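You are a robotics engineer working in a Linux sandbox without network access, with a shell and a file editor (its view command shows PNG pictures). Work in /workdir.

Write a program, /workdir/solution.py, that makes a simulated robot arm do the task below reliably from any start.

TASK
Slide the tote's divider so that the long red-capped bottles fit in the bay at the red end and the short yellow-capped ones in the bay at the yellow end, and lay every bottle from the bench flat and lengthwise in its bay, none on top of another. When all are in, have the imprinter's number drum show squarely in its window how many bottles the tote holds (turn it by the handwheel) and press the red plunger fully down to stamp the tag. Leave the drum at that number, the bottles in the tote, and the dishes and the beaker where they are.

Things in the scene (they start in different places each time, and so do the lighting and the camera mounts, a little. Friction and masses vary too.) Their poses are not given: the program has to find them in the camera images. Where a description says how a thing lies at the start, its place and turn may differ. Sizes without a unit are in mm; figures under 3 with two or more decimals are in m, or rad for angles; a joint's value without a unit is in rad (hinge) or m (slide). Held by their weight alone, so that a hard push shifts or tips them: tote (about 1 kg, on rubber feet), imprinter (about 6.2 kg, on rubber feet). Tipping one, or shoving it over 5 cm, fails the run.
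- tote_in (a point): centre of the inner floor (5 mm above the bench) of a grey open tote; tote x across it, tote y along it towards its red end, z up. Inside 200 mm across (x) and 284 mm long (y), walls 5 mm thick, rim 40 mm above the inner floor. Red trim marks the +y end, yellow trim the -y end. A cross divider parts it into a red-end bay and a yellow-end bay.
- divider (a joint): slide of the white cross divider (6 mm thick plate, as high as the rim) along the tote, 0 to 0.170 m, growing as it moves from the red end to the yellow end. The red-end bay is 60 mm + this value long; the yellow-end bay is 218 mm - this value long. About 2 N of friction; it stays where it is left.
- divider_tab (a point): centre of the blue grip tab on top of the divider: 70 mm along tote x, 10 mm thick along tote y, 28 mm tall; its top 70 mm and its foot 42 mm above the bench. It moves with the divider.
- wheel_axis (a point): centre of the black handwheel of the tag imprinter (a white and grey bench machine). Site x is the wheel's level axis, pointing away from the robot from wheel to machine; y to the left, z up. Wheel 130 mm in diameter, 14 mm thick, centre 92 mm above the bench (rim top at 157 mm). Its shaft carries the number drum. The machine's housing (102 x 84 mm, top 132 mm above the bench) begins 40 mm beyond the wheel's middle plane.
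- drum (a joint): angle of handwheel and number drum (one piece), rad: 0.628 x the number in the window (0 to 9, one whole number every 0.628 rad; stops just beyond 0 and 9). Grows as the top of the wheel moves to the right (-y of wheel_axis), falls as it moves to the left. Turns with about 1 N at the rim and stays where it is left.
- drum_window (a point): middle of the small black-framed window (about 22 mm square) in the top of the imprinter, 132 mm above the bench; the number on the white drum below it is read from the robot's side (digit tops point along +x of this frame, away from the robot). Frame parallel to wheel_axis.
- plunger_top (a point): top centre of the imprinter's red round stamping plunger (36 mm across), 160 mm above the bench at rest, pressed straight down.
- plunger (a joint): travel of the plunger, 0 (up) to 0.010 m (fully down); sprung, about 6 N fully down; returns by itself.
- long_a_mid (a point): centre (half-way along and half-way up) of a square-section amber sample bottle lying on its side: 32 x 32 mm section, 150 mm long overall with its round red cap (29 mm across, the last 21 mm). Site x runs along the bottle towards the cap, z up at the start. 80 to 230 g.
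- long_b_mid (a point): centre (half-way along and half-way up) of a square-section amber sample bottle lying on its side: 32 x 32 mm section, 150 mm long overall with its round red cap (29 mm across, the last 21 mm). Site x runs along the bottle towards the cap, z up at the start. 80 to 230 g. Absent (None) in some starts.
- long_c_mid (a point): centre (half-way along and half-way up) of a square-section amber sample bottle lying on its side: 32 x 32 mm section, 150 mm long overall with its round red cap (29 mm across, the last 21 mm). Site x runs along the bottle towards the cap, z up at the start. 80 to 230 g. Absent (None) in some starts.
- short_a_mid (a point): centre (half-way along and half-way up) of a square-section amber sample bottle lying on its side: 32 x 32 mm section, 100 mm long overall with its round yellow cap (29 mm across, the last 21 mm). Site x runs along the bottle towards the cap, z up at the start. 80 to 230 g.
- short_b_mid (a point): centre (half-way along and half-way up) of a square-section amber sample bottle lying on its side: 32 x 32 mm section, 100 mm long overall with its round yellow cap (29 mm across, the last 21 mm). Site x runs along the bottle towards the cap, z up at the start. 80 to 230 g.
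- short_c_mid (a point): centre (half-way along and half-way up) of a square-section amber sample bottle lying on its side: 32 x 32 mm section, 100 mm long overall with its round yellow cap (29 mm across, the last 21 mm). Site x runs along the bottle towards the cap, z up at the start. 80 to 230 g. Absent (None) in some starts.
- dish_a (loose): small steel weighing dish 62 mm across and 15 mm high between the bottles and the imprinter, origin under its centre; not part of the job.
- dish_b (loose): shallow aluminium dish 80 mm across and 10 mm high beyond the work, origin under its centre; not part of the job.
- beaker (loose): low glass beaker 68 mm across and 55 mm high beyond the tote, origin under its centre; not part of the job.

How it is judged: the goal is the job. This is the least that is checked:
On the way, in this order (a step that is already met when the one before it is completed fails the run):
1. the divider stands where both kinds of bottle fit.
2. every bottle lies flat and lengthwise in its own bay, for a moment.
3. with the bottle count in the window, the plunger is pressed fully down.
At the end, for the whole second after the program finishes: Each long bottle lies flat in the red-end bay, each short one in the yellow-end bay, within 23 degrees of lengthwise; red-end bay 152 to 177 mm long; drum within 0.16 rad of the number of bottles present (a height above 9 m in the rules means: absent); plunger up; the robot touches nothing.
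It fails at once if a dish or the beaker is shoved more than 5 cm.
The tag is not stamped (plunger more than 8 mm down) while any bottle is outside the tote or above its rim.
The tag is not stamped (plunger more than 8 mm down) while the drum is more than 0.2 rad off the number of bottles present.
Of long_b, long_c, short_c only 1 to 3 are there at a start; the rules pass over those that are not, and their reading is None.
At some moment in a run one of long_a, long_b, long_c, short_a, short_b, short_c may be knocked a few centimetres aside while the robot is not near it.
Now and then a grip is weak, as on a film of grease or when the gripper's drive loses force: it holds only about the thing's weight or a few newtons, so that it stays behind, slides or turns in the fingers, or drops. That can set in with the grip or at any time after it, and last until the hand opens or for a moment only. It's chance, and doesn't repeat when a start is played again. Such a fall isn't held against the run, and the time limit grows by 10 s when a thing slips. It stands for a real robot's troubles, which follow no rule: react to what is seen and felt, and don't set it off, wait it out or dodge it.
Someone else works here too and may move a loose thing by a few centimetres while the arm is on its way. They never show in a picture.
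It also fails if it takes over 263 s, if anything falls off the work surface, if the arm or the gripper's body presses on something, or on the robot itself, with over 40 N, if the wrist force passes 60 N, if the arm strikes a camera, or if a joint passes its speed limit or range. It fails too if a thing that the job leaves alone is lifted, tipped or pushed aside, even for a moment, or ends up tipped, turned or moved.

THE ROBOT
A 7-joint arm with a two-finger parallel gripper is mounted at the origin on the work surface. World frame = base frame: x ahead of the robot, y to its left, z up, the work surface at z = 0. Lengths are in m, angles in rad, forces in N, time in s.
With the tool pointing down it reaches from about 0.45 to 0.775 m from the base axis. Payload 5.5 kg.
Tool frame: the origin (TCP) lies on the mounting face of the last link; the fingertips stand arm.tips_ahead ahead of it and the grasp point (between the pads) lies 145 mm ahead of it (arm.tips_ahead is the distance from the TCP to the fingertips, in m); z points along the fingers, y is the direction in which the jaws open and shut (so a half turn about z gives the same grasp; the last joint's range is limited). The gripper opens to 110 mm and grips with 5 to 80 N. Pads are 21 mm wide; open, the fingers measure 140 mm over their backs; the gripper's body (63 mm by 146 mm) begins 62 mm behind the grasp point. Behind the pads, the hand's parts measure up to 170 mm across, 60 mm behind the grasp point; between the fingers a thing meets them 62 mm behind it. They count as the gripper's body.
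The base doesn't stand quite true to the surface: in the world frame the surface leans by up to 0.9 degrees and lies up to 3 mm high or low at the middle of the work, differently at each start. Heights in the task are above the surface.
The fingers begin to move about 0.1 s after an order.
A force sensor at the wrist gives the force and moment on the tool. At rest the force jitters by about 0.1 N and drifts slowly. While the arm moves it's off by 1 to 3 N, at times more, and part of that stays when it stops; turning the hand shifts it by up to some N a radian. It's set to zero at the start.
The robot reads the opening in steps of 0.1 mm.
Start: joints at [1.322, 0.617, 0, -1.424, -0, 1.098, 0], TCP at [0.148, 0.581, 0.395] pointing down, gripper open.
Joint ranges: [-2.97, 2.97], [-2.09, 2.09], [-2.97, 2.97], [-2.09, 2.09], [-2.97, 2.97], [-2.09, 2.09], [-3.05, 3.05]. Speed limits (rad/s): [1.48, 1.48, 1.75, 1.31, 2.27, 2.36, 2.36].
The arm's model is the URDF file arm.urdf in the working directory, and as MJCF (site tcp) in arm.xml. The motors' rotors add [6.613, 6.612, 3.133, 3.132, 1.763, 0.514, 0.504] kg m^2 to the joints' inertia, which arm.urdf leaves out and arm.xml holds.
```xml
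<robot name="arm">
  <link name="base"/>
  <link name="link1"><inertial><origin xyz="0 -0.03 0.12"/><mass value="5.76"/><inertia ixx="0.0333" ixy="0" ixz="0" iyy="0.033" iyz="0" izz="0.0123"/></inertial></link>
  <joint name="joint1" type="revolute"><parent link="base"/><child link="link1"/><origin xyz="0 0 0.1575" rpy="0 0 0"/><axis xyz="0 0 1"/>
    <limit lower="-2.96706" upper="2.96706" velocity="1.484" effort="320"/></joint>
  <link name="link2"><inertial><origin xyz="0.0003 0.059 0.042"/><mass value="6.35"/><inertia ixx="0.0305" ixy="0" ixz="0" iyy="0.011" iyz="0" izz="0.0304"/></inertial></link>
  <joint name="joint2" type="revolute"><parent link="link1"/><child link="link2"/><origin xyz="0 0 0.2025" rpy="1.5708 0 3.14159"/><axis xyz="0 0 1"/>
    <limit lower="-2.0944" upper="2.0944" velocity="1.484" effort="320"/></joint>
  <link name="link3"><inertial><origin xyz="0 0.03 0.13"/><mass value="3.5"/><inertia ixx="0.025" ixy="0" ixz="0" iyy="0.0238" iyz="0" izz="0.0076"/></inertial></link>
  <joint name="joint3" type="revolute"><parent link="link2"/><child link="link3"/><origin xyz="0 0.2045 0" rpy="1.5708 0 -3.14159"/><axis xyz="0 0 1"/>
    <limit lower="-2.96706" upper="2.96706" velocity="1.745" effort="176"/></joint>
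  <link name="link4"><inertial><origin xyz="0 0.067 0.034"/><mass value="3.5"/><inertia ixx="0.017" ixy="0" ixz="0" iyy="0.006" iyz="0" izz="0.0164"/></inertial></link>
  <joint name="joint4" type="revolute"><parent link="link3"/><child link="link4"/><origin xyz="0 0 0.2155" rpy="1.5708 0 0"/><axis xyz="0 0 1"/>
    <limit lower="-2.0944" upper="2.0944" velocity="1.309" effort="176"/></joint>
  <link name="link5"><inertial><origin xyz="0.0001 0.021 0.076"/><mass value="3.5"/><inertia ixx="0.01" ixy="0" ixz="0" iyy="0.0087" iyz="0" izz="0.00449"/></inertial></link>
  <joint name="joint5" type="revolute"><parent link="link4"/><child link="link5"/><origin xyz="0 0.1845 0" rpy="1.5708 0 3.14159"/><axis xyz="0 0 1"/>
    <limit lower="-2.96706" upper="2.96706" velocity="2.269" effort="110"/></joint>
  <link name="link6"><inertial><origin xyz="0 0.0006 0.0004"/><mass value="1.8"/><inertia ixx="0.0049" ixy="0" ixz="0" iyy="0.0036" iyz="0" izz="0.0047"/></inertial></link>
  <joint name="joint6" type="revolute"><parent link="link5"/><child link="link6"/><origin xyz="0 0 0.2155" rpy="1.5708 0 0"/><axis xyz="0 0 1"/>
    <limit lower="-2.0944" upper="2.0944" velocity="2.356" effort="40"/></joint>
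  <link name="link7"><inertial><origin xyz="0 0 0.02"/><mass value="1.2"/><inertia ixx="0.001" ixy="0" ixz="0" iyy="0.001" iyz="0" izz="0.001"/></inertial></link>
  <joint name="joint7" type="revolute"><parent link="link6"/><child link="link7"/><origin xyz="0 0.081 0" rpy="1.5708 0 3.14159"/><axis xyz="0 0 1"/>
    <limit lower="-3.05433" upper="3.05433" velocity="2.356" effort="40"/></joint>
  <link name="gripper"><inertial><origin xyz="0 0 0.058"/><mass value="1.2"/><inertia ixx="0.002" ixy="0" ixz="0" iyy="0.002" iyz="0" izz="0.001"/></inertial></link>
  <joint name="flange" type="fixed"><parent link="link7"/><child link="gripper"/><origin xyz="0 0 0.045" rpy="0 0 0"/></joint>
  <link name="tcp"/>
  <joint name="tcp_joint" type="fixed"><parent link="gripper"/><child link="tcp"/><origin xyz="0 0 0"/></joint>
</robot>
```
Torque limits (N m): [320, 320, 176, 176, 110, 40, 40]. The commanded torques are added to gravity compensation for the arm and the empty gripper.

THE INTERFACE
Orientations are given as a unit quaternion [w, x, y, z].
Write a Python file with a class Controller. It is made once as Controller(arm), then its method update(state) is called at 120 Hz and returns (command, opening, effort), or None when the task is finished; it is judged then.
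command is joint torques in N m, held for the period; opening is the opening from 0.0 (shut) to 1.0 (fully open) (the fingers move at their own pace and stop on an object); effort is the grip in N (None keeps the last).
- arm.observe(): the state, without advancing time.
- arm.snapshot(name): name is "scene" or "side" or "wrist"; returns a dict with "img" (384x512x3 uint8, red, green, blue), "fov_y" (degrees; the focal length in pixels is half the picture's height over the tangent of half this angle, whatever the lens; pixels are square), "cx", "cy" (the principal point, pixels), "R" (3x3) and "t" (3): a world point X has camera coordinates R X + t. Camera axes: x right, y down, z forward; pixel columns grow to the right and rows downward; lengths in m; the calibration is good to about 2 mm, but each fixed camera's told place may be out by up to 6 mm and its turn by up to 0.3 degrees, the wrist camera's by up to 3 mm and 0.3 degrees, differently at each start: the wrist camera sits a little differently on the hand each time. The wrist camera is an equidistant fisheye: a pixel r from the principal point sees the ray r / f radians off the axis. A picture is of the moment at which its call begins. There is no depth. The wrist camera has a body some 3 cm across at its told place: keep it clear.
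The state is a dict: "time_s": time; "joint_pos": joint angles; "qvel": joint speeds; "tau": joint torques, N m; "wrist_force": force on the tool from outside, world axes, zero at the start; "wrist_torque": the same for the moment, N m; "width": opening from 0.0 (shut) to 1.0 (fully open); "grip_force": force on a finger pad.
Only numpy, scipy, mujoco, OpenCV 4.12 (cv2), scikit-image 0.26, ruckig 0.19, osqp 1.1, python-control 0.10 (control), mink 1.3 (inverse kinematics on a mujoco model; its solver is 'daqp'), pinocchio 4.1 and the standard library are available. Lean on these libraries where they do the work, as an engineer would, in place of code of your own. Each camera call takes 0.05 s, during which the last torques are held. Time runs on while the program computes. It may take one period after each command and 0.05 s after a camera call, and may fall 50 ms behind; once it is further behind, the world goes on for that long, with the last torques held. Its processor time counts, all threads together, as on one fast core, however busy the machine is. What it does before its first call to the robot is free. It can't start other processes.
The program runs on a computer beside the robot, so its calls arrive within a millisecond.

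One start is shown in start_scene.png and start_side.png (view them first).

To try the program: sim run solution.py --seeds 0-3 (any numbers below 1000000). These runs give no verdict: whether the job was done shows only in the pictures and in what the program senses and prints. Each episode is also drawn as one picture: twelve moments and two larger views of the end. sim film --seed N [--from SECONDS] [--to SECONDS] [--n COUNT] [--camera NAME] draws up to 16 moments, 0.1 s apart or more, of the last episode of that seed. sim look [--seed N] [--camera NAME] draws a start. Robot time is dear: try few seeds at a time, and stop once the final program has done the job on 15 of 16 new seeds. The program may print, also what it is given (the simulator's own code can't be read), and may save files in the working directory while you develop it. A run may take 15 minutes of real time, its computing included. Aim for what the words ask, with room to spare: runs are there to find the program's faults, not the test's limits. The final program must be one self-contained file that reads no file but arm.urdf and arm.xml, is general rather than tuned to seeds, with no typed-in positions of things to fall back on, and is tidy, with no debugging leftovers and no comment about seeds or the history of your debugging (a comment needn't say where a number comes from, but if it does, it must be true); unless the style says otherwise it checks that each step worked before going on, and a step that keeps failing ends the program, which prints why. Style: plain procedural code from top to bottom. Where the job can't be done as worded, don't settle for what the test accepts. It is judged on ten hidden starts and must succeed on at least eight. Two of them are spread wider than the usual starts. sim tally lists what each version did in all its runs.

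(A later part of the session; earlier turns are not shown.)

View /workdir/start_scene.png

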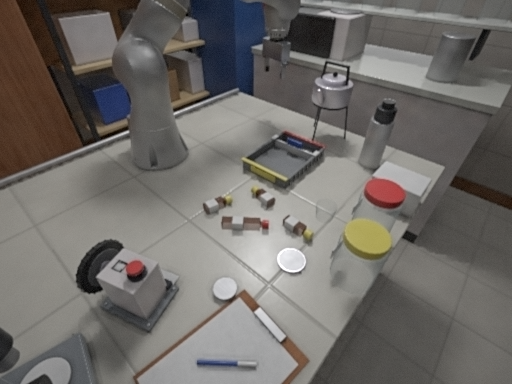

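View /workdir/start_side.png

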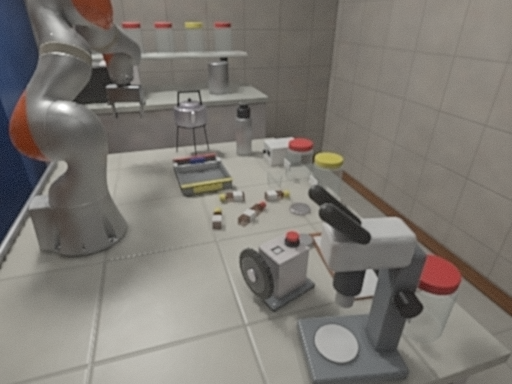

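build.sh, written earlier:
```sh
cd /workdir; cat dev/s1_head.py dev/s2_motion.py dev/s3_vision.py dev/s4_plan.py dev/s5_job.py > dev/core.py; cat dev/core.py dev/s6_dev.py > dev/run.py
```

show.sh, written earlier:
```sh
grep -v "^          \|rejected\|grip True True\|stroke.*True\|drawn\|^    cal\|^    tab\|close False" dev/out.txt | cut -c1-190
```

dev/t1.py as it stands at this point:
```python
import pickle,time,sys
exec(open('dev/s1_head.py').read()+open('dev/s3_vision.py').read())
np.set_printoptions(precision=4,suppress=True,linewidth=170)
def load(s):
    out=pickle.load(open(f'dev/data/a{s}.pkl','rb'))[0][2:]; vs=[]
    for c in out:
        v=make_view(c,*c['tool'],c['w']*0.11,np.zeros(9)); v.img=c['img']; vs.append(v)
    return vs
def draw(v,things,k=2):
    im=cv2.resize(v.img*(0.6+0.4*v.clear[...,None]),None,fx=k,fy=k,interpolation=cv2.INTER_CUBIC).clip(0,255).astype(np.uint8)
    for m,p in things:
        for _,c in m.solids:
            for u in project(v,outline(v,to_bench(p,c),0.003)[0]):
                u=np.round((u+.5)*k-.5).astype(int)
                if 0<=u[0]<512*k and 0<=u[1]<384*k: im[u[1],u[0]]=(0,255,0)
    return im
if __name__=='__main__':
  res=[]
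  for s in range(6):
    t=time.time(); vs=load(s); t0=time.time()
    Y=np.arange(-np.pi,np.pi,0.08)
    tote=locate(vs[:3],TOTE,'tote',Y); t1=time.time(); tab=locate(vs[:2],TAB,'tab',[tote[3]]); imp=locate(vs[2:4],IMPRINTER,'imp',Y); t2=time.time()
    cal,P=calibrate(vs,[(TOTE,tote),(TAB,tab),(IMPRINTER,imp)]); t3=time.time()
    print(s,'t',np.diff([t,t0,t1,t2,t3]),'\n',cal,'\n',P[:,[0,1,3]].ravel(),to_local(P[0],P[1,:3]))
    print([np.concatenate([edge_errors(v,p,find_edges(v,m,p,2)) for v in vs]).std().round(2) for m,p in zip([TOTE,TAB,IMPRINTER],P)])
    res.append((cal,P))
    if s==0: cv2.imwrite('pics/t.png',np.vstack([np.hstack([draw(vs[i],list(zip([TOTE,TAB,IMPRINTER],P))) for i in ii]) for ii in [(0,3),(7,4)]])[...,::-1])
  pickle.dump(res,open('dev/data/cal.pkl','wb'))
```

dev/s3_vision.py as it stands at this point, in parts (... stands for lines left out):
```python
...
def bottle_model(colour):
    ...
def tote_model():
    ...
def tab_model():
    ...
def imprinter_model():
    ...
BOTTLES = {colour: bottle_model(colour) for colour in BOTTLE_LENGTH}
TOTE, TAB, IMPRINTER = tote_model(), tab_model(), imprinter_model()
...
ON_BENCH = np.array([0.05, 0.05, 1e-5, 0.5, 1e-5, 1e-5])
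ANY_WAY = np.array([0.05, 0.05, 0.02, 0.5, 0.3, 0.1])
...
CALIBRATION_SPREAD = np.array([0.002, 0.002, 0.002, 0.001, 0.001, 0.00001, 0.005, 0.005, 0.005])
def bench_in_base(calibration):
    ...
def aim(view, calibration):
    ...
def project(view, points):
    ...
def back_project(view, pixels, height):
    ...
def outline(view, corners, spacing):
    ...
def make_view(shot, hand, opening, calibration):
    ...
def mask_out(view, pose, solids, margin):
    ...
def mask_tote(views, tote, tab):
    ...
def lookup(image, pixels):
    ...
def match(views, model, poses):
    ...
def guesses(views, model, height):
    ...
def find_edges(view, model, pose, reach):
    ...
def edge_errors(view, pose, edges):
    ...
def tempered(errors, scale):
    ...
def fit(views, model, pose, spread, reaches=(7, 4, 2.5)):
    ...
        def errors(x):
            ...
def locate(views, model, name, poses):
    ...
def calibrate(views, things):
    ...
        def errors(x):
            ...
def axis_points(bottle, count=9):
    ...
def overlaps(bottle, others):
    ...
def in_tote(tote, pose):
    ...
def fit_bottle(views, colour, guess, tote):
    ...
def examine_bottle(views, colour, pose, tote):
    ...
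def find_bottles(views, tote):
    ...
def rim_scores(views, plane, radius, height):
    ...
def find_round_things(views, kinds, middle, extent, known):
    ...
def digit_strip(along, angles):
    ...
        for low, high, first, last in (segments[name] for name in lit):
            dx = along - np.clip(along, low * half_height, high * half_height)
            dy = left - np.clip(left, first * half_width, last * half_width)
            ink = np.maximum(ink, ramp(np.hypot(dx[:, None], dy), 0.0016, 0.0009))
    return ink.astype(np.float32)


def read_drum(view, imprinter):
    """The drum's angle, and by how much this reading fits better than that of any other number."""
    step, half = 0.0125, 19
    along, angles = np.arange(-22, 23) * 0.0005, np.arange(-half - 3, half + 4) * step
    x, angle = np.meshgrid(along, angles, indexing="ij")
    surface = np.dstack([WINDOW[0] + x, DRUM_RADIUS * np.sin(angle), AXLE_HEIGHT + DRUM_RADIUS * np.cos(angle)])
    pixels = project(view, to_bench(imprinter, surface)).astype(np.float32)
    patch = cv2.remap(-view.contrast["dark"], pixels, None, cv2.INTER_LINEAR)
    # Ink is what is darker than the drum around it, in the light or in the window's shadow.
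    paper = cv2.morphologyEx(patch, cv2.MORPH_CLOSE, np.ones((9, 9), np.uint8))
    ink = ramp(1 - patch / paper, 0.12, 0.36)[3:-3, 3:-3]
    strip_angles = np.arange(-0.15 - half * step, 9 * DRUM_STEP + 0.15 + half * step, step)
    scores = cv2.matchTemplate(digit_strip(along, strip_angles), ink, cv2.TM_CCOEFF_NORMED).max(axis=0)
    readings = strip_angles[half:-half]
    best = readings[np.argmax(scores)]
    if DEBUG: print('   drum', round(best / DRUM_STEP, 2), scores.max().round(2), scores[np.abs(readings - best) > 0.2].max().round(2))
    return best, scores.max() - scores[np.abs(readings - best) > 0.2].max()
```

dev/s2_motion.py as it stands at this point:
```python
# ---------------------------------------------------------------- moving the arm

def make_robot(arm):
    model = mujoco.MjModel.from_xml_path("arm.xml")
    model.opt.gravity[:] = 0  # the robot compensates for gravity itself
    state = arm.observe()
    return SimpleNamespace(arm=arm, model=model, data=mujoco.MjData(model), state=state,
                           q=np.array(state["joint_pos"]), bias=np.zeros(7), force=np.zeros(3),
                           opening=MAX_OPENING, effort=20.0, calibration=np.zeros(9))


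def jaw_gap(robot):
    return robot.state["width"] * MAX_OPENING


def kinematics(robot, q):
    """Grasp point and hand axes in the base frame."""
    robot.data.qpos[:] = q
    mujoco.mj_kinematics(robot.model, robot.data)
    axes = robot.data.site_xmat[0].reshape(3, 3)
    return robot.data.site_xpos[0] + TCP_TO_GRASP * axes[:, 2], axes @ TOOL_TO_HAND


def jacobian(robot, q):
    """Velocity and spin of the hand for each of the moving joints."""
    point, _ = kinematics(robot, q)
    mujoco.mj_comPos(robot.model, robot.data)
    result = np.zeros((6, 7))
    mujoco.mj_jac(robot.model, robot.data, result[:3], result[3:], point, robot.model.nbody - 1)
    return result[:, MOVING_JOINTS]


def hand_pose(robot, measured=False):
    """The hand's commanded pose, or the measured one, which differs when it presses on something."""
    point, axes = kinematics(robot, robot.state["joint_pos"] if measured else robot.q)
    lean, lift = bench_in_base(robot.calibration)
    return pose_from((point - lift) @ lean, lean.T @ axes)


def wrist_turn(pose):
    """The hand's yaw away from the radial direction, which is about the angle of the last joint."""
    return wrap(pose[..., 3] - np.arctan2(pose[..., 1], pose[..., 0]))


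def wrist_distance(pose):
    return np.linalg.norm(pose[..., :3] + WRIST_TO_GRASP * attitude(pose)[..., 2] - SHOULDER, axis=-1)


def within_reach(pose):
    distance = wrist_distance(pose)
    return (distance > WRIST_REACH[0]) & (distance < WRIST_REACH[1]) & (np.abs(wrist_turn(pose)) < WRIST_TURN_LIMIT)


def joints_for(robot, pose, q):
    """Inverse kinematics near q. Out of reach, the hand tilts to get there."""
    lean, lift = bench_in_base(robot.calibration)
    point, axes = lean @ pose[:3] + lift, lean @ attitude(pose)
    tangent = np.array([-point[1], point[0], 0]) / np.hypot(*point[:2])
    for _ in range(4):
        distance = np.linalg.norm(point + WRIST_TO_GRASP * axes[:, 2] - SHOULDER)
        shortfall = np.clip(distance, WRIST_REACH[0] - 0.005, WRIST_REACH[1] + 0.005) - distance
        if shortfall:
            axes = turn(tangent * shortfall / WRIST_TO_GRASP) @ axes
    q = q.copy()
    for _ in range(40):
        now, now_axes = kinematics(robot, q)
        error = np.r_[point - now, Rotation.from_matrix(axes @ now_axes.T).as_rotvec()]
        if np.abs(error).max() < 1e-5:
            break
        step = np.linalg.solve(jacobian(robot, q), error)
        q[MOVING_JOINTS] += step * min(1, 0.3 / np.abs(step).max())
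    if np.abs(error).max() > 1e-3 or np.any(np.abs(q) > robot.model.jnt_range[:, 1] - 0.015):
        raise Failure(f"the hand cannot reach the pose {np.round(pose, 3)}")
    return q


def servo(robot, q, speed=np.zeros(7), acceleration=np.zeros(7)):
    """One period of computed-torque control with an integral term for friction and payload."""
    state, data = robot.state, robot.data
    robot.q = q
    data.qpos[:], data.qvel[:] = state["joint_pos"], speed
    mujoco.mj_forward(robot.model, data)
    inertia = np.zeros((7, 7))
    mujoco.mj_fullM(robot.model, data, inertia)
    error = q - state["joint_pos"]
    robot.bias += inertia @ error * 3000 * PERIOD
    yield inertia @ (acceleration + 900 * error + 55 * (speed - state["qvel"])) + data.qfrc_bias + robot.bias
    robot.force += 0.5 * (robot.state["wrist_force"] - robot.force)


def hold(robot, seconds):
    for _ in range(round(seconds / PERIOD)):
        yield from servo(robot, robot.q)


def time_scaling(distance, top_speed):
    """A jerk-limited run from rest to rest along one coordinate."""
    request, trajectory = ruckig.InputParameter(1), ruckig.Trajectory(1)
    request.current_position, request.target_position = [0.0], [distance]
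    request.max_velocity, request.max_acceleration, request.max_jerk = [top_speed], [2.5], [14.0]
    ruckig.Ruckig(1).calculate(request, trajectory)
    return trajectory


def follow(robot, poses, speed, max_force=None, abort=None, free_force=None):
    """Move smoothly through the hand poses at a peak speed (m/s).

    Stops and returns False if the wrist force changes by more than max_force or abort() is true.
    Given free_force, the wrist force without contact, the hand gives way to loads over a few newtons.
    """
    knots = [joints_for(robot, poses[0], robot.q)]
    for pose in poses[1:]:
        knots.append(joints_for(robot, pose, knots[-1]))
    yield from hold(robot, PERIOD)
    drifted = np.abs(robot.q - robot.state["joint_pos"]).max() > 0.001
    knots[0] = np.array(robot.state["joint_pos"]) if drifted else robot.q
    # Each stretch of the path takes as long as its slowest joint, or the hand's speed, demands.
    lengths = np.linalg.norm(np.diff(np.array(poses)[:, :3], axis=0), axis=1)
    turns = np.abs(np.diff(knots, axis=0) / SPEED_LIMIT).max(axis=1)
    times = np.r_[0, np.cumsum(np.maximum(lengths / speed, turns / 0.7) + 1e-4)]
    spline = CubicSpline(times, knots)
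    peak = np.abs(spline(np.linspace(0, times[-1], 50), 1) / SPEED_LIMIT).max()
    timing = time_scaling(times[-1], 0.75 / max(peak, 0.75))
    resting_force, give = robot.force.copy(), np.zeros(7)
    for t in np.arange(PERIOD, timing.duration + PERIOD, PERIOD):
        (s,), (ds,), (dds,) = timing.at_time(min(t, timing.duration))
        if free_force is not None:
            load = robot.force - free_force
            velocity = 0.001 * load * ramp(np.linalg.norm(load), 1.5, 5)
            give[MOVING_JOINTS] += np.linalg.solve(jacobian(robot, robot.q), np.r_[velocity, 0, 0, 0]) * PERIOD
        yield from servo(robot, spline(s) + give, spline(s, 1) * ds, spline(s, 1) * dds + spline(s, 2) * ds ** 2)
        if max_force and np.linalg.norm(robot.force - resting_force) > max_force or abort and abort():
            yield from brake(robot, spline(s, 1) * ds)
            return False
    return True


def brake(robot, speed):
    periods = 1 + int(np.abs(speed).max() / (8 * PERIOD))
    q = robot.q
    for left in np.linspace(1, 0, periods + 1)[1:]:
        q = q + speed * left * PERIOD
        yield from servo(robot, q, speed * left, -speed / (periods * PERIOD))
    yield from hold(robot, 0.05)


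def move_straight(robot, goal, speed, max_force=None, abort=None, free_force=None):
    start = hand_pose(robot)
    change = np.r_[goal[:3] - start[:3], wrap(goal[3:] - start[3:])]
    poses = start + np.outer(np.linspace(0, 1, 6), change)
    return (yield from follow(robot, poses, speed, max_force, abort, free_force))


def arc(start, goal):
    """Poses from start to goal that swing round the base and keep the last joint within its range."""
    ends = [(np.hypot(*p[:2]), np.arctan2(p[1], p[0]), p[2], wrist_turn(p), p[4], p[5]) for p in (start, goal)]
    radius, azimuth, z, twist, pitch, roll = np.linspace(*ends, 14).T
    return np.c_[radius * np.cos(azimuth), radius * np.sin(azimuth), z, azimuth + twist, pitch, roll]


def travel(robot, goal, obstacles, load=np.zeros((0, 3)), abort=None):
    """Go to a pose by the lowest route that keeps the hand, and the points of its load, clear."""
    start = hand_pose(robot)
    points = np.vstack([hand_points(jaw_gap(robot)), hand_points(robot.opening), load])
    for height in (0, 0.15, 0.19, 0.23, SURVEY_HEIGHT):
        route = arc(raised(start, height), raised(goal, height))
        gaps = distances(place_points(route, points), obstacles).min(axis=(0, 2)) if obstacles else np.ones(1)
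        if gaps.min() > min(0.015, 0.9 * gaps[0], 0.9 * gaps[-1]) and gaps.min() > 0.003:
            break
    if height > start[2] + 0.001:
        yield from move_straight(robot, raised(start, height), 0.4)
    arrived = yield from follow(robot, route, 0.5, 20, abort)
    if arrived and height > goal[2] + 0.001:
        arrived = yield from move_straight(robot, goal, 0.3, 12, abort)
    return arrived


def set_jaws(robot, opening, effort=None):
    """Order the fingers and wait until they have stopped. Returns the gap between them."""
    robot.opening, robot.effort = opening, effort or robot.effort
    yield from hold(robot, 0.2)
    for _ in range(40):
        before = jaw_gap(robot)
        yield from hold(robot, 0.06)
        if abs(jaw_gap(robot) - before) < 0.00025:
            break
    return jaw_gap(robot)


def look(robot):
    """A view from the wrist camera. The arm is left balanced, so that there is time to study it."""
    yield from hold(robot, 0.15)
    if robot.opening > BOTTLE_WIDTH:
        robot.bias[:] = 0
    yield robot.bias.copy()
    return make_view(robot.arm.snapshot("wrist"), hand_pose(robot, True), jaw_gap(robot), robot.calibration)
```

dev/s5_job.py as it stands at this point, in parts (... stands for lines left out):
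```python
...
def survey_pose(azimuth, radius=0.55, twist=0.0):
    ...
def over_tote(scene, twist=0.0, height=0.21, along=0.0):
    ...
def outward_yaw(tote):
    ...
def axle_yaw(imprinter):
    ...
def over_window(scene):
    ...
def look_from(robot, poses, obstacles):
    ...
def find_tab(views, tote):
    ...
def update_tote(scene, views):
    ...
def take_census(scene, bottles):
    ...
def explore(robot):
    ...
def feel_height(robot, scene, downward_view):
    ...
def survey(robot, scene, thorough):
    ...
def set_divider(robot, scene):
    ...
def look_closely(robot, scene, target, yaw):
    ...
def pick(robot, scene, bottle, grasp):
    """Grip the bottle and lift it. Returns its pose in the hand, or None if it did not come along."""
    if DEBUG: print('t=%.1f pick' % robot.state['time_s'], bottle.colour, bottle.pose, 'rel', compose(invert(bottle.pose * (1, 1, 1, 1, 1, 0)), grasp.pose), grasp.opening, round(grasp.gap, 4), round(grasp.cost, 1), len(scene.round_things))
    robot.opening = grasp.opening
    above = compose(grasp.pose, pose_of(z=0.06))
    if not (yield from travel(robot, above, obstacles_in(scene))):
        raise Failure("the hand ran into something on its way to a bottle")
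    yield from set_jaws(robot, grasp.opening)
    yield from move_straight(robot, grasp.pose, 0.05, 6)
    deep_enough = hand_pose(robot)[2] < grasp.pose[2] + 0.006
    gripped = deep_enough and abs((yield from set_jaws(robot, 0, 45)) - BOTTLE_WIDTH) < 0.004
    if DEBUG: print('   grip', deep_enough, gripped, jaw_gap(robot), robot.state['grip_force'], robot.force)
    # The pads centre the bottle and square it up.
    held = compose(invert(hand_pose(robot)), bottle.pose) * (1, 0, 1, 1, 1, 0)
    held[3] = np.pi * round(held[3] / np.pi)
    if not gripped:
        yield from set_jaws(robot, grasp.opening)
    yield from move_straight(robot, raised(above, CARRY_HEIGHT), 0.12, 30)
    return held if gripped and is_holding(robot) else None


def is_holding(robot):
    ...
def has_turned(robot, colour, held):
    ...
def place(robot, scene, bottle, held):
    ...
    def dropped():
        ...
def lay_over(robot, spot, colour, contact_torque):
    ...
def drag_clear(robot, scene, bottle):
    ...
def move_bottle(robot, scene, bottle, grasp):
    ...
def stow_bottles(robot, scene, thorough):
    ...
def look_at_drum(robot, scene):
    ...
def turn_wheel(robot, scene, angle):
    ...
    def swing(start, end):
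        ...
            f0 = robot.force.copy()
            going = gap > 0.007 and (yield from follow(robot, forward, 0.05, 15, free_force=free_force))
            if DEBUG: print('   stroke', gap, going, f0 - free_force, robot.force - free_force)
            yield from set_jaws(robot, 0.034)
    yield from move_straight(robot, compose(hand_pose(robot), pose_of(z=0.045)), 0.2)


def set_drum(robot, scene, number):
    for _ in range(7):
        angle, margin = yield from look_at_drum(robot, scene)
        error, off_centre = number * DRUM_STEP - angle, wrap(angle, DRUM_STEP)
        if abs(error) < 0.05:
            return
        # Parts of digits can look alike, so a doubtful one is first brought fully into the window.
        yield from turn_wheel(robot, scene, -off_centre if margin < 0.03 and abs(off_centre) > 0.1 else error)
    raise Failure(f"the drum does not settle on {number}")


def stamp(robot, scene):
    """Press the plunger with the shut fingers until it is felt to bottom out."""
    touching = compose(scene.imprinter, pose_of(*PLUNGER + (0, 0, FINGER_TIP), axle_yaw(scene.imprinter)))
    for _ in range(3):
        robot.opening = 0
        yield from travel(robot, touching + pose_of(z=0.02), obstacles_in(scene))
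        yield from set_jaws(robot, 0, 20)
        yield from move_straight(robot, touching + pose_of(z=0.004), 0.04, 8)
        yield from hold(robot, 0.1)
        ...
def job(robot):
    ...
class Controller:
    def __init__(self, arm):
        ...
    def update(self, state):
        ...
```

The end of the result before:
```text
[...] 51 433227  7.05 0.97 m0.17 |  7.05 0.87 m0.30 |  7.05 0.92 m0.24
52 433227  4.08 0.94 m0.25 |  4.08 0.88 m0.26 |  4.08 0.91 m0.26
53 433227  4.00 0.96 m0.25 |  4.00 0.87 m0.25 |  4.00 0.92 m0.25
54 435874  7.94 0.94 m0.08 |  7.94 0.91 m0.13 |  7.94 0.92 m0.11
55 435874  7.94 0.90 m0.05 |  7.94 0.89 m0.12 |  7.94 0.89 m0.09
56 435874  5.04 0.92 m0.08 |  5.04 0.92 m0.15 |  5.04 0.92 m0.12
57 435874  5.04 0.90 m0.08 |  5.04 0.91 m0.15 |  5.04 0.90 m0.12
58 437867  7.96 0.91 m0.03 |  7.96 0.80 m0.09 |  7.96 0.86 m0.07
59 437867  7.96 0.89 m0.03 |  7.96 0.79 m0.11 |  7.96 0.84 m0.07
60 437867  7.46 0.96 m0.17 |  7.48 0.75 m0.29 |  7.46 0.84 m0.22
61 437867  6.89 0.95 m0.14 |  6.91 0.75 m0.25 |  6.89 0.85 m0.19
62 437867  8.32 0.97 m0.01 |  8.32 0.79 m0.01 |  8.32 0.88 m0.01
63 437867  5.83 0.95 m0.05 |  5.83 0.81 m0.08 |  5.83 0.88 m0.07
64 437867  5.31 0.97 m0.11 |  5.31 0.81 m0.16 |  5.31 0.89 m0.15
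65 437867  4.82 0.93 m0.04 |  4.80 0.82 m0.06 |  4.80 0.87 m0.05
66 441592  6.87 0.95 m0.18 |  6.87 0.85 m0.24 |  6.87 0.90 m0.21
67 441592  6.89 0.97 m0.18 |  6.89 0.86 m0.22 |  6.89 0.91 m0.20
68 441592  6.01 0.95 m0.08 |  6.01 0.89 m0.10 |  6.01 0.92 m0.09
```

```bash
cd /workdir; python - <<'E'
exec(open('dev/ed.py').read())
s=open('dev/s3_vision.py').read()
s=between(s,"def read_drum",None,'''def without_shadows(pictures):
    """Take out what is common to a row or a column, as the window's shadows are, and scale to length 1."""
    pictures = pictures - pictures.mean(axis=-1, keepdims=True)
    pictures = pictures - pictures.mean(axis=-2, keepdims=True)
    return pictures / (np.linalg.norm(pictures, axis=(-2, -1), keepdims=True) + 1e-6)


def read_drum(view, imprinter):
    """The drum's angle, and by how much this reading fits better than that of any other number."""
    step, half = 0.0125, 19
    along = np.arange(-22, 23) * 0.0005
    x, angle = np.meshgrid(along[2:-2], np.arange(-half, half + 1) * step, indexing="ij")
    surface = np.dstack([WINDOW[0] + x, DRUM_RADIUS * np.sin(angle), AXLE_HEIGHT + DRUM_RADIUS * np.cos(angle)])
    pixels = project(view, to_bench(imprinter, surface)).astype(np.float32)
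    darkness = -np.log(1 - cv2.remap(view.contrast["dark"], pixels, None, cv2.INTER_LINEAR))
    angles = np.arange(-0.15 - half * step, 9 * DRUM_STEP + 0.15 + half * step, step)
    expected = np.lib.stride_tricks.sliding_window_view(digit_strip(along, angles), darkness.shape)
    scores = np.sum(without_shadows(expected) * without_shadows(darkness), axis=(2, 3)).max(axis=0)
    readings = angles[half:-half]
    best = readings[np.argmax(scores)]
    if DEBUG: print('   drum', round(best / DRUM_STEP, 2), scores.max().round(2), scores[np.abs(readings - best) > 0.2].max().round(2))
    return best, scores.max() - scores[np.abs(readings - best) > 0.2].max()


''')
open('dev/s3_vision.py','w').write(s)
s=open('dev/s2_motion.py').read()
s=sub(s,"def time_scaling(distance, top_speed):","def time_scaling(distance, speed, acceleration):")
s=sub(s,"[top_speed], [2.5], [14.0]","[speed], [acceleration], [9 * acceleration]")
s=sub(s,"0.75 / max(peak, 0.75))","0.75 / max(peak, 0.75), min(2.2 / (peak + 1e-6), 1.8 / speed, 12))")
open('dev/s2_motion.py','w').write(s)
s=open('dev/s5_job.py').read()
s=between(s,"def set_drum","def stamp",'''def set_drum(robot, scene, number):
    for _ in range(7):
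        angle, margin = yield from look_at_drum(robot, scene)
        error, off_centre = number * DRUM_STEP - angle, wrap(angle, DRUM_STEP)
        if margin < 0.04 and abs(off_centre) > 0.08:
            # Parts of digits can look alike, so a doubtful one is first brought fully into the window.
            yield from turn_wheel(robot, scene, -off_centre)
        elif abs(error) > 0.045:
            yield from turn_wheel(robot, scene, error)
        elif margin > 0.02:
            return
    raise Failure(f"the drum does not clearly show {number}")


''')
s=sub(s,"raised(above, CARRY_HEIGHT), 0.12, 30)","raised(above, CARRY_HEIGHT), 0.15, 30)")
s=sub(s,"above = compose(grasp.pose, pose_of(z=0.06))","above = compose(grasp.pose, pose_of(z=0.05))")
open('dev/s5_job.py','w').write(s)
E
cat > dev/s8_fault.py <<'E'


# development only: let go of bottles at awkward places
_place = place
N = [0]
def place(robot, scene, bottle, held):
    rng = np.random.default_rng(int(scene.tote[0] * 1e5) + N[0]); N[0] += 1
    if N[0] in (2, 4, 6):
        rel = pose_of(rng.uniform(-0.11, 0.11), rng.uniform(-0.16, 0.08), 0.09, rng.uniform(-3.1, 3.1))
        goal = compose(compose(scene.tote, rel), invert(held))
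        if abs(wrist_turn(goal)) > 1.6: goal[3] += np.pi
        print('FAULT release', rel)
        yield from travel(robot, raised(goal, 0.11), obstacles_in(scene, bottle))
        yield from set_jaws(robot, 0.06); yield from hold(robot, 0.3)
        return False
    return (yield from _place(robot, scene, bottle, held))
def set_drum(robot, scene, number): raise Failure('test over')
E
cat > dev/s9_fault.py <<'E'


# development only: low digits, then bottles that pivot in a slack off-centre grip
_place, _set_divider, _pick = place, set_divider, pick
def set_divider(robot, scene):
    yield from _set_divider(robot, scene)
    if scene.tote[0] > 0.53:
        for n in (3, 2, 1, 0): yield from _set_drum(robot, scene, n)
        yield from turn_wheel(robot, scene, 0.35); yield from _set_drum(robot, scene, 2)
N = [0]
def pick(robot, scene, bottle, grasp):
    N[0] += 1
    if N[0] % 2 and not in_tote(scene.tote, bottle.pose):
        d = (-0.045 if N[0] % 4 == 1 else 0.03) * BOTTLE_LENGTH[bottle.colour] / 0.15
        grasp.pose[:3] = to_bench(bottle.pose, [d, 0, 0.002])
        held = yield from _pick(robot, scene, bottle, grasp)
        print('FAULT slack', d)
        yield from move_straight(robot, raised(hand_pose(robot), 0.14), 0.1)
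        yield from set_jaws(robot, 0, 5)
        for k in range(3):
            robot.opening = 0.0325; yield from hold(robot, 0.025); robot.opening = 0; yield from hold(robot, 0.15)
        yield from set_jaws(robot, 0, 45)
        return held if is_holding(robot) else None
    return (yield from _pick(robot, scene, bottle, grasp))
_set_drum = set_drum
def set_drum(robot, scene, number): raise Failure('test over')
E
echo 'cat dev/run.py dev/s8_fault.py > dev/fault2.py; cat dev/run.py dev/s9_fault.py > dev/fault3.py' >> dev/build.sh
sh dev/build.sh; sim run dev/fault2.py --seeds 18-21 > dev/out.txt; sh dev/show.sh | grep -v "close True\|in hand"
```

```text
seed 18: ran (169.88 s, 10.16 s of it while the program computed)
  peaks (forces smoothed over 0.04 s; joint_speed as a share of its limit): {'wrist_N': 8.84, 'joint_speed': 0.7}; upsets: ['long_c knocked at 7.5 s', 'long_a was moved 35 mm at 31.4 s']
  printed:
    key 386557
    touch -0.001416576364271338
    t=28.5 survey True 6 tote [ 0.4271  0.2577 -0.1669] -0.0242
    t=31.1 pick red [ 0.5497  0.0782  0.016   1.7002 -0.      0.    ] rel [-0.011   0.      0.002  -3.1416  0.      0.    ] 0.052 0.0165 1.4 3
    t=37.4 place [-0.058   0.0494  0.0238 -1.5708  0.     -0.    ] dz 0.0008 [ 1.1515  0.1043 -1.0649]
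    t=42.5 survey False 6 tote [ 0.4271  0.2575 -0.1669] -0.024
    t=44.3 pick red [ 0.6476  0.0694  0.016   1.3283 -0.     -0.    ] rel [-0.011  0.     0.002 -0.     0.     0.   ] 0.052 0.023 1.3 3
    FAULT release [-0.0111 -0.0666  0.09    2.8354  0.      0.    ]
    The fingers did not get or keep hold of a bottle.
    t=55.0 survey True 6 tote [ 0.4271  0.2576 -0.1669] -0.0242
      !! red [ 0.4389  0.1879  0.021   5.8453 -0.     -0.    ] [ 0.0233 -0.0668 -0.271 ] 0.99
    t=57.4 pick red [ 0.4388  0.1879  0.021   5.8468 -0.     -0.    ] rel [ 0.028 -0.     0.002  0.     0.    -0.   ] 0.044 0.0085 4.9 3
    t=65.0 place [ 0.058   0.0324  0.0233 -1.5708  0.     -0.    ] dz 0.0003 [ 0.7896 -0.3279  0.9641]
    t=69.9 survey False 6 tote [ 0.427   0.2574 -0.1671] -0.024
    t=71.9 pick red [ 0.6997 -0.0854  0.016   1.3288  0.     -0.    ] rel [-0.011  0.     0.002  0.     0.     0.   ] 0.052 0.0152 1.4 4
    FAULT release [-0.0111 -0.0666  0.09    2.8354  0.      0.    ]
    The fingers did not get or keep hold of a bottle.
    t=82.7 survey True 6 tote [ 0.4271  0.2576 -0.1669] -0.0243
      !! red [ 0.4323  0.1758  0.021   5.8263 -0.     -0.    ] [ 0.0187 -0.0798 -0.29  ] 0.97
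    t=85.1 pick red [ 0.4322  0.1759  0.021   5.8281 -0.     -0.    ] rel [ 0.002  0.     0.002  0.     0.    -0.   ] 0.052 0.0087 1.3 3
    t=92.5 place [-0.      0.0584  0.0234 -1.5708  0.     -0.    ] dz 0.0004 [ 0.8049 -0.4681  0.0869]
    t=97.5 survey False 6 tote [ 0.4271  0.2574 -0.1669] -0.024
    t=99.0 pick yellow [ 0.5017 -0.0309  0.016   2.9289  0.      0.    ] rel [ 0.001  -0.      0.002  -3.1416  0.      0.    ] 0.052 0.0325 1.0 3
    FAULT release [-0.0207 -0.0135  0.09    2.6194  0.      0.    ]
    The fingers did not get or keep hold of a bottle.
    t=109.0 survey True 5 tote [ 0.4271  0.2576 -0.1669] -0.0242
    t=115.6 survey True 5 tote [ 0.4271  0.2576 -0.1668] -0.0241
    t=122.2 survey True 6 tote [ 0.4272  0.2577 -0.167 ] -0.0239
      !! yellow [0.4263 0.3235 0.049  4.1146 0.0209 0.1117] [-0.0118  0.0647 -2.0016] 0.84
    t=124.8 pick yellow [0.4287 0.3198 0.0552 4.104  0.0119 0.0128] rel [ 0.001  -0.      0.002   3.1416  0.      0.    ] 0.052 0.0075 1.4 3
    t=131.8 place [ 0.058  -0.0835  0.0249 -1.5708  0.     -0.    ] dz 0.0019 [ 1.6397 -0.3099  0.1175]
    t=136.8 survey False 6 tote [ 0.4271  0.2574 -0.1672] -0.0241
    t=138.5 pick yellow [ 0.5884 -0.1117  0.016   0.966  -0.     -0.    ] rel [ 0.001  0.     0.002  0.     0.    -0.   ] 0.052 0.063 1.3 3
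    t=146.0 place [-0.     -0.0855  0.0298 -1.5708  0.     -0.    ] dz 0.0068 [ 0.4723 -0.7422  4.4576]
    t=151.1 survey False 6 tote [ 0.4271  0.2574 -0.1669] -0.0242
    t=152.9 pick yellow [ 0.5348 -0.2704  0.016   0.8026 -0.     -0.    ] rel [0.001 0.    0.002 0.    0.    0.   ] 0.052 0.0209 1.3 4
    t=160.6 place [-0.0577 -0.0856  0.0263 -1.5708 -0.     -0.14  ] dz 0.0011 [ 1.257  -0.3059  0.9208]
    t=167.3 survey True 6 tote [ 0.4271  0.2576 -0.1669] -0.0243
    Stopped: test over.
seed 19: stopped at 263.01 s: out of time (263.01 s, 24.1 s of it while the program computed)
  peaks (forces smoothed over 0.04 s; joint_speed as a share of its limit): {'wrist_N': 7.19, 'joint_speed': 0.7}; upsets: ['short_c knocked at 11.9 s']
  printed:
    key 410292
    touch 0.0005959236757478864
    t=28.8 survey True 6 tote [ 0.5681  0.3191 -0.1751] -0.0238
    t=31.3 pick red [ 0.4282  0.1286  0.016   5.8012 -0.     -0.    ] rel [-0.011  0.     0.002 -0.     0.    -0.   ] 0.052 0.0141 1.2 2
    t=38.1 place [-0.058   0.0716  0.0243 -1.5708 -0.      0.    ] dz 0.0013 [-0.1979  0.2221 -1.4272]
    t=43.1 survey False 6 tote [ 0.5681  0.319  -0.175 ] -0.0238
    t=44.8 pick red [ 0.5756  0.0272  0.016   0.7501 -0.     -0.    ] rel [-0.011  0.     0.002  0.     0.    -0.   ] 0.052 0.0287 1.2 2
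    FAULT release [-0.0168 -0.0517  0.09    0.0994  0.      0.    ]
    The fingers did not get or keep hold of a bottle.
    t=55.0 survey True 6 tote [ 0.5681  0.3191 -0.1749] -0.0242
      !! red [ 0.5445  0.2771  0.021   6.0982 -0.     -0.    ] [-0.016  -0.0455 -0.01  ] 0.96
    t=57.8 pick red [ 0.5444  0.2771  0.021   6.0988 -0.     -0.    ] rel [ 0.002  0.     0.002  0.     0.    -0.   ] 0.052 0.0015 6.3 2
       grip True False 0.03767076923076924 44.95807707309723 [ 0.3465  1.3265 -0.6203]
    The fingers did not get or keep hold of a bottle.
    t=67.1 survey True 6 tote [ 0.5681  0.3191 -0.175 ] -0.0299
      !! red [ 0.5441  0.274   0.021   6.1058 -0.     -0.    ] [-0.0158 -0.0485 -0.0024] 0.96
    t=69.9 pick red [ 0.544   0.274   0.021   6.1057  0.     -0.    ] rel [ 0.002 -0.     0.002 -0.     0.    -0.   ] 0.052 0.004 4.2 2
       grip True False 0.03767076923076924 44.99195158481598 [ 0.3789  0.8132 -1.1395]
    The fingers did not get or keep hold of a bottle.
    t=79.2 survey True 6 tote [ 0.5681  0.3191 -0.1749] -0.033
      !! red [ 0.5435  0.271   0.021   6.1068 -0.     -0.    ] [-0.0159 -0.0516 -0.0015] 0.96
    t=82.0 pick red [ 0.5434  0.2709  0.021   6.1063 -0.     -0.    ] rel [ 0.002  0.     0.002  0.     0.    -0.   ] 0.052 0.004 4.2 2
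       grip True False 0.03767076923076924 44.994301199913025 [0.1813 1.0957 0.0925]
    The fingers did not get or keep hold of a bottle.
    t=91.3 survey True 6 tote [ 0.5681  0.3191 -0.175 ] -0.0361
      !! red [ 0.543   0.2679  0.021   6.1053 -0.     -0.    ] [-0.0158 -0.0548 -0.0029] 0.95
    t=94.0 pick red [ 0.5429  0.2678  0.021   6.1064 -0.     -0.    ] rel [0.002 0.    0.002 0.    0.    0.   ] 0.052 0.004 4.3 2
       grip True False 0.03767076923076924 44.99402046203613 [0.0935 1.5274 0.7792]
    The fingers did not get or keep hold of a bottle.
    t=103.3 survey True 6 tote [ 0.5681  0.3191 -0.1751] -0.0393
      !! red [ 0.5425  0.2649  0.021   6.1058 -0.     -0.    ] [-0.0158 -0.0578 -0.0023] 0.95
    t=106.1 pick red [ 0.5424  0.2648  0.021   6.1069 -0.     -0.    ] rel [ 0.002  0.     0.002 -0.     0.     0.   ] 0.052 0.004 4.2 2
       grip True False 0.03767076923076924 44.99411702156067 [ 0.1352  1.1415 -0.501 ]
    The fingers did not get or keep hold of a bottle.
    t=115.5 survey True 6 tote [ 0.5681  0.3191 -0.175 ] -0.0424
      !! red [ 0.542   0.2618  0.021   6.1051 -0.     -0.    ] [-0.0157 -0.061  -0.003 ] 0.96
    t=118.4 pick red [ 0.5419  0.2617  0.021   6.106  -0.     -0.    ] rel [ 0.002 -0.     0.002  0.     0.    -0.   ] 0.052 0.004 4.2 2
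       grip True False 0.03767076923076924 44.99233782291412 [ 0.2968  0.841  -1.2669]
    The fingers did not get or keep hold of a bottle.
    t=127.7 survey True 6 tote [ 0.5681  0.3191 -0.1749] -0.0455
      !! red [ 0.5415  0.2587  0.021   6.1046 -0.     -0.    ] [-0.0157 -0.0641 -0.0037] 0.95
    t=130.6 pick red [ 0.5414  0.2586  0.021   6.1066  0.     -0.    ] rel [-0.011  0.     0.002 -0.     0.    -0.   ] 0.052 0.004 4.1 2
       grip True False 0.03767076923076924 44.99325156211853 [-0.014   1.6029  0.1886]
    The fingers did not get or keep hold of a bottle.
    t=140.1 survey True 6 tote [ 0.568   0.3191 -0.175 ] -0.0486
      !! red [ 0.541   0.2556  0.021   6.1027 -0.      0.    ] [-0.0155 -0.0672 -0.0055] 0.96
    t=142.9 pick red [ 0.5409  0.2555  0.021   6.105  -0.     -0.    ] rel [-0.011  0.     0.002 -0.     0.     0.   ] 0.052 0.004 4.1 2
       grip True False 0.03767076923076924 44.9873685836792 [ 0.2835  1.1369 -0.9315]
    The fingers did not get or keep hold of a bottle.
    t=152.5 survey True 6 tote [ 0.5681  0.3191 -0.1748] -0.0518
      !! red [ 0.5406  0.2526  0.021   6.1029 -0.      0.    ] [-0.0155 -0.0702 -0.0055] 0.95
    t=155.1 pick red [ 0.5405  0.2525  0.021   6.1052 -0.     -0.    ] rel [-0.011  0.     0.002 -0.     0.     0.   ] 0.052 0.004 4.0 2
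       grip True False 0.03767076923076924 44.98758673667908 [ 0.0903  0.1607 -0.0194]
    The fingers did not get or keep hold of a bottle.
    t=164.7 survey True 6 tote [ 0.5681  0.3191 -0.175 ] -0.0548
      !! red [ 0.5213  0.389   0.021   4.5369 -0.      0.    ] [-0.0582  0.0607 -1.5713] 0.99
      !! red [ 0.5401  0.2497  0.021   6.1016 -0.      0.    ] [-0.0154 -0.0732 -0.0066] 0.96
    t=167.3 pick red [ 0.54    0.2495  0.021   6.1043 -0.     -0.    ] rel [-0.011  0.     0.002 -0.     0.     0.   ] 0.052 0.004 4.0 2
       grip True False 0.03767076923076924 44.98526573181152 [ 0.3656  0.1871 -0.8589]
    The fingers did not get or keep hold of a bottle.
    t=176.9 survey True 6 tote [ 0.5682  0.3191 -0.175 ] -0.0579
      !! red [ 0.5213  0.389   0.021   4.5367 -0.     -0.    ] [-0.0583  0.0607 -1.5715] 0.99
      !! red [ 0.5396  0.2466  0.021   6.1025 -0.      0.    ] [-0.0155 -0.0763 -0.0057] 0.98
    t=179.9 pick red [ 0.5395  0.2464  0.021   6.1049 -0.     -0.    ] rel [-0.011  0.     0.002 -0.     0.     0.   ] 0.052 0.004 4.0 2
       grip True False 0.03767076923076924 44.989914894104004 [ 0.3489  0.7733 -1.1369]
    The fingers did not get or keep hold of a bottle.
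    t=189.4 survey True 6 tote [ 0.5681  0.3191 -0.1749] -0.061
      !! red [ 0.5213  0.389   0.021   4.5367 -0.      0.    ] [-0.0582  0.0607 -1.5715] 0.99
      !! red [ 0.5392  0.2437  0.021   6.0994 -0.      0.    ] [-0.0153 -0.0793 -0.0088] 0.97
    t=192.2 pick red [ 0.5391  0.2435  0.021   6.1033 -0.     -0.    ] rel [-0.011  0.     0.002  0.     0.    -0.   ] 0.052 0.004 4.0 2
       grip True False 0.03767076923076924 44.97852087020874 [0.5089 0.6093 0.0118]
    The fingers did not get or keep hold of a bottle.
    t=201.7 survey True 6 tote [ 0.5681  0.3191 -0.1749] -0.064
      !! red [ 0.5213  0.389   0.021   4.537  -0.     -0.    ] [-0.0583  0.0607 -1.5713] 0.99
      !! red [ 0.5387  0.2407  0.021   6.1008 -0.      0.    ] [-0.0153 -0.0823 -0.0075] 0.98
    t=204.5 pick red [ 0.5386  0.2405  0.021   6.1037  0.     -0.    ] rel [-0.011  0.     0.002 -0.     0.    -0.   ] 0.052 0.004 4.0 2
       grip True False 0.03767076923076924 44.98344004154205 [ 0.2508  0.8082 -0.7863]
    The fingers did not get or keep hold of a bottle.
    t=214.1 survey True 6 tote [ 0.5681  0.3191 -0.1749] -0.067
      !! red [ 0.5213  0.389   0.021   4.5367 -0.      0.    ] [-0.0582  0.0607 -1.5715] 0.99
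      !! red [ 0.5382  0.2377  0.021   6.0998 -0.      0.    ] [-0.0152 -0.0853 -0.0084] 0.97
    t=217.3 pick red [ 0.5213  0.3887  0.021   4.5374 -0.      0.    ] rel [-0.011   0.      0.002   3.1416  0.      0.    ] 0.044 0.0048 3.3 2
    t=225.0 place [-0.058   0.028   0.0229 -1.5708 -0.      0.    ] dz -0.0001 [ 0.4114  0.0533 -1.461 ]
    t=230.1 survey False 6 tote [ 0.5681  0.319  -0.1752] -0.0668
      !! red [ 0.5381  0.2377  0.021   6.0997 -0.      0.    ] [-0.0153 -0.0853 -0.0083] 0.94
    t=232.0 pick red [ 0.538   0.2375  0.021   6.1038 -0.     -0.    ] rel [-0.011  0.     0.002 -0.     0.     0.   ] 0.052 0.004 4.1 2
       grip True False 0.03767076923076924 44.98269975185394 [ 0.3543  1.3037 -1.0098]
    The fingers did not get or keep hold of a bottle.
    t=241.5 survey True 6 tote [ 0.5682  0.3191 -0.1748] -0.0701
      !! red [ 0.5378  0.2348  0.021   6.0976 -0.      0.    ] [-0.0153 -0.0883 -0.0107] 0.97
    t=244.1 pick red [ 0.5377  0.2346  0.021   6.1014 -0.     -0.    ] rel [-0.011  0.     0.002  0.     0.    -0.   ] 0.052 0.004 3.9 2
       grip True False 0.03767076923076924 44.9681031703949 [ 0.2771  0.6559 -0.8768]
    The fingers did not get or keep hold of a bottle.
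    t=253.7 survey True 6 tote [ 0.5681  0.3191 -0.1749] -0.073
      !! red [ 0.5373  0.2319  0.021   6.0972 -0.      0.    ] [-0.0152 -0.0912 -0.011 ] 0.96
    t=256.5 pick red [ 0.5372  0.2318  0.021   6.1003 -0.      0.    ] rel [-0.011  0.     0.002  0.     0.    -0.   ] 0.052 0.004 4.0 2
       grip True False 0.03767076923076924 44.954566955566406 [ 0.4484  0.9879 -1.2855]
    The fingers did not get or keep hold of a bottle.
seed 20: ran (154.53 s, 8.06 s of it while the program computed)
  peaks (forces smoothed over 0.04 s; joint_speed as a share of its limit): {'wrist_N': 13.85, 'joint_speed': 0.7}; upsets: ['long_a was moved 26 mm at 2.2 s']
  printed:
    key 469981
    touch -0.0010543402837014382
    t=27.1 survey True 5 tote [0.4909 0.2933 0.0085] -0.0247
    t=29.2 pick red [ 0.5903  0.1193  0.016   3.4892 -0.      0.    ] rel [-0.05    0.      0.002   3.1416  0.      0.    ] 0.052 0.0125 4.9 2
    t=36.4 place [-0.058   0.0102  0.0258 -1.5708  0.     -0.    ] dz 0.0028 [ 0.7971 -1.817   2.294 ]
    t=41.5 survey False 5 tote [0.491  0.2933 0.009 ] -0.0246
    t=43.3 pick red [ 0.4465 -0.1593  0.016   4.1439  0.      0.    ] rel [-0.011   0.      0.002   3.1416  0.      0.    ] 0.052 0.046 1.3 2
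    FAULT release [-0.0013  0.0707  0.09   -0.9429  0.      0.    ]
    The fingers did not get or keep hold of a bottle.
    t=54.6 survey True 5 tote [0.4908 0.2934 0.0088] -0.0249
      !! red [ 0.52    0.3546  0.021   5.6226 -0.     -0.    ] [ 0.0297  0.061  -0.6694] 0.96
    t=57.3 pick red [ 0.5199  0.3546  0.021   5.6232 -0.     -0.    ] rel [-0.011  0.     0.002 -0.     0.    -0.   ] 0.052 0.013 1.3 2
    t=63.7 place [ 0.058   0.071   0.0231 -1.5708  0.     -0.    ] dz 0.0001 [ 0.258  -0.883  -0.9989]
    t=68.8 survey False 5 tote [0.4911 0.2934 0.0087] -0.0249
    t=70.6 pick yellow [ 0.5703 -0.0872  0.016   4.7548  0.     -0.    ] rel [ 0.001 -0.     0.002 -0.     0.    -0.   ] 0.052 0.0112 1.3 3
    FAULT release [-0.0103  0.0166  0.09    2.0677  0.      0.    ]
    The fingers did not get or keep hold of a bottle.
    t=82.5 survey True 5 tote [0.4909 0.2934 0.0088] -0.0249
      !! yellow [0.4929 0.3262 0.021  1.9715 0.     0.    ] [0.0023 0.0328 1.9627] 0.95
    t=85.1 pick yellow [ 0.4931  0.3259  0.021   1.9735  0.     -0.    ] rel [0.001 0.    0.002 0.    0.    0.   ] 0.039 0.0045 5.7 2
    t=93.1 place [-0.058  -0.086   0.0208 -1.5708  0.     -0.    ] dz -0.0022 [ 0.7054 -1.4066 -0.3308]
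    t=98.2 survey False 5 tote [0.4909 0.2934 0.0088] -0.0253
    t=100.0 pick yellow [ 0.5176 -0.2383  0.016   3.9659  0.      0.    ] rel [0.001  0.     0.002  3.1416 0.     0.    ] 0.052 0.0088 1.3 2
    FAULT release [0.057  0.0498 0.09   0.3657 0.     0.    ]
    The fingers did not get or keep hold of a bottle.
    t=110.4 survey True 5 tote [0.4909 0.2934 0.0089] -0.0254
      !! yellow [0.4664 0.3486 0.021  4.8739 0.     0.    ] [-0.024   0.0555 -1.4181] 0.99
    t=112.6 pick yellow [ 0.5936 -0.2532  0.016   3.9566  0.      0.    ] rel [ 0.001  -0.      0.002   3.1416  0.      0.    ] 0.052 0.063 1.3 3
    t=120.2 place [ 0.058  -0.0842  0.0241 -1.5708  0.     -0.    ] dz 0.0011 [ 1.1048 -1.3646 -0.5028]
    t=123.7 survey False 5 tote [0.4909 0.2934 0.0086] -0.0254
      !! yellow [0.4665 0.3485 0.021  4.8727 0.     0.    ] [-0.0239  0.0554 -1.419 ] 1.0
    There is no room for the fingers beside a bottle, so it is slid aside.
       drag [0.0184 0.0184 0.     0.     0.     0.    ] True [ 0.0178  0.0176 -0.0001 -0.     -0.     -0.    ] [-1.2183 -1.7279 10.5543]
    t=135.2 survey True 5 tote [0.4909 0.2934 0.0089] -0.0254
      !! yellow [0.4842 0.3663 0.021  4.8751 0.     0.    ] [-0.006  0.073 -1.417] 0.98
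    t=137.8 pick yellow [0.4843 0.3661 0.021  4.8774 0.     0.    ] rel [0.001  0.     0.002  3.1416 0.     0.    ] 0.044 0.0022 5.2 2
    t=145.5 place [-0.     -0.0842  0.0228 -1.5708  0.     -0.    ] dz -0.0002 [ 0.6251 -1.5434 -0.4417]
    t=152.1 survey True 5 tote [0.4909 0.2934 0.0089] -0.0253
    Stopped: test over.
seed 21: ran (154.99 s, 12.68 s of it while the program computed)
  peaks (forces smoothed over 0.04 s; joint_speed as a share of its limit): {'wrist_N': 10.38, 'joint_speed': 0.72}; upsets: ['long_b knocked at 39.4 s']
  printed:
    key 442412
    touch -0.001159757526169855
    t=27.8 survey True 6 tote [ 0.5537  0.3311 -0.1639] -0.0251
    t=30.5 pick red [ 0.62    0.0513  0.016   5.2055 -0.     -0.    ] rel [-0.011  0.     0.002 -0.     0.     0.   ] 0.052 0.023 1.3 3
    t=37.0 place [-0.058   0.0709  0.0236 -1.5708 -0.      0.    ] dz 0.0006 [-0.0562 -0.1085 -1.0856]
    t=42.2 survey False 6 tote [ 0.5538  0.3311 -0.164 ] -0.0243
    t=43.9 pick red [ 0.546  -0.0837  0.016   0.6481 -0.     -0.    ] rel [-0.011 -0.     0.002 -0.     0.     0.   ] 0.052 0.0206 1.2 3
    FAULT release [-0.0076 -0.0975  0.09    1.8267  0.      0.    ]
    The fingers did not get or keep hold of a bottle.
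    t=54.9 survey True 6 tote [ 0.5537  0.3311 -0.1636] -0.0245
      !! red [0.4993 0.2373 0.0462 1.4603 0.3859 0.0343] [-0.0385 -0.1015  1.6239] 0.81
    t=57.6 pick red [0.4992 0.2373 0.0462 1.457  0.3849 0.0289] rel [-0.011  0.     0.002  0.     0.     0.   ] 0.052 0.0126 2.4 3
       lay over 0.033043582333685845 0.5944590885537582 -0.011630829939686045
    t=67.6 place [ 0.058   0.0712  0.023  -1.5708  0.      0.    ] dz 0.0 [ 0.9455 -0.8765 10.3613]
    t=72.6 survey False 6 tote [ 0.557   0.3325 -0.1648] -0.0133
      !! red [ 0.6212  0.3799  0.0381  4.5507 -0.2276  0.01  ] [ 0.0555  0.0573 -1.5678] 1.0
    t=75.2 pick red [ 0.6212  0.3799  0.0387  4.5501 -0.2535  0.0241] rel [-0.011  0.     0.002  0.     0.    -0.   ] 0.044 0.0075 3.5 3
    FAULT release [-0.0296 -0.0731  0.09   -2.067   0.      0.    ]
    The fingers did not get or keep hold of a bottle.
    t=87.3 survey True 6 tote [ 0.5569  0.3325 -0.1648] -0.0132
      !! red [ 0.5341  0.2468  0.021   0.1937 -0.      0.    ] [-0.0084 -0.0883  0.3585] 0.98
    t=90.0 pick red [ 0.5341  0.2468  0.021   0.1937 -0.     -0.    ] rel [0.002 0.    0.002 0.    0.    0.   ] 0.052 0.0104 1.2 3
    t=97.7 place [ 0.058   0.0639  0.0218 -1.5708 -0.      0.    ] dz -0.0012 [-0.2003 -0.0437 -0.626 ]
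    t=102.8 survey False 6 tote [ 0.557   0.3325 -0.1646] -0.013
    t=104.5 pick red [ 0.4142 -0.1714  0.016   0.4818 -0.     -0.    ] rel [-0.011 -0.     0.002 -0.     0.     0.   ] 0.052 0.0427 1.2 3
    FAULT release [-0.0703 -0.0129  0.09    2.6915  0.      0.    ]
    The fingers did not get or keep hold of a bottle.
    t=115.4 survey True 6 tote [ 0.5569  0.3325 -0.1644] -0.013
      !! red [ 0.5328  0.2676  0.021   5.8461 -0.     -0.    ] [-0.0132 -0.0679 -0.2727] 0.91
    t=118.1 pick red [ 0.5328  0.2677  0.021   5.8485 -0.     -0.    ] rel [ 0.002  0.     0.002 -0.     0.     0.   ] 0.052 0.0081 1.4 3
       lay over 0.038041576165517135 0.7007255872972799 -0.026773055205839832
    t=126.2 place [ 0.058   0.0522  0.0558 -1.5708 -0.     -0.    ] dz 0.0328 [-0.3303 -0.7378 -1.6316]
    t=131.0 survey False 5 tote [ 0.557   0.3325 -0.1646] -0.0128
      !! red [ 0.6215  0.3715  0.0271  4.5715 -0.378  -0.0584] [ 0.0572  0.049  -1.5471] 0.84
    t=137.2 survey True 5 tote [ 0.5569  0.3326 -0.1644] -0.013
      !! red [ 0.6223  0.3759  0.0563  4.5571 -0.0251  0.0019] [ 0.0574  0.0535 -1.5616] 0.87
    t=144.5 survey True 5 tote [ 0.557   0.3326 -0.1646] -0.0121
      !! red [ 0.6226  0.3761  0.0556  4.5512 -0.0278 -0.0296] [ 0.0576  0.0538 -1.5674] 0.89
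    t=152.1 survey True 5 tote [ 0.5569  0.3327 -0.1645] -0.0137
      !! red [ 0.6223  0.3762  0.0559  4.5554 -0.0242 -0.0444] [ 0.0574  0.0537 -1.5633] 0.86
    Stopped: 5 bottles are in sight where there should be 6.
4 run
```

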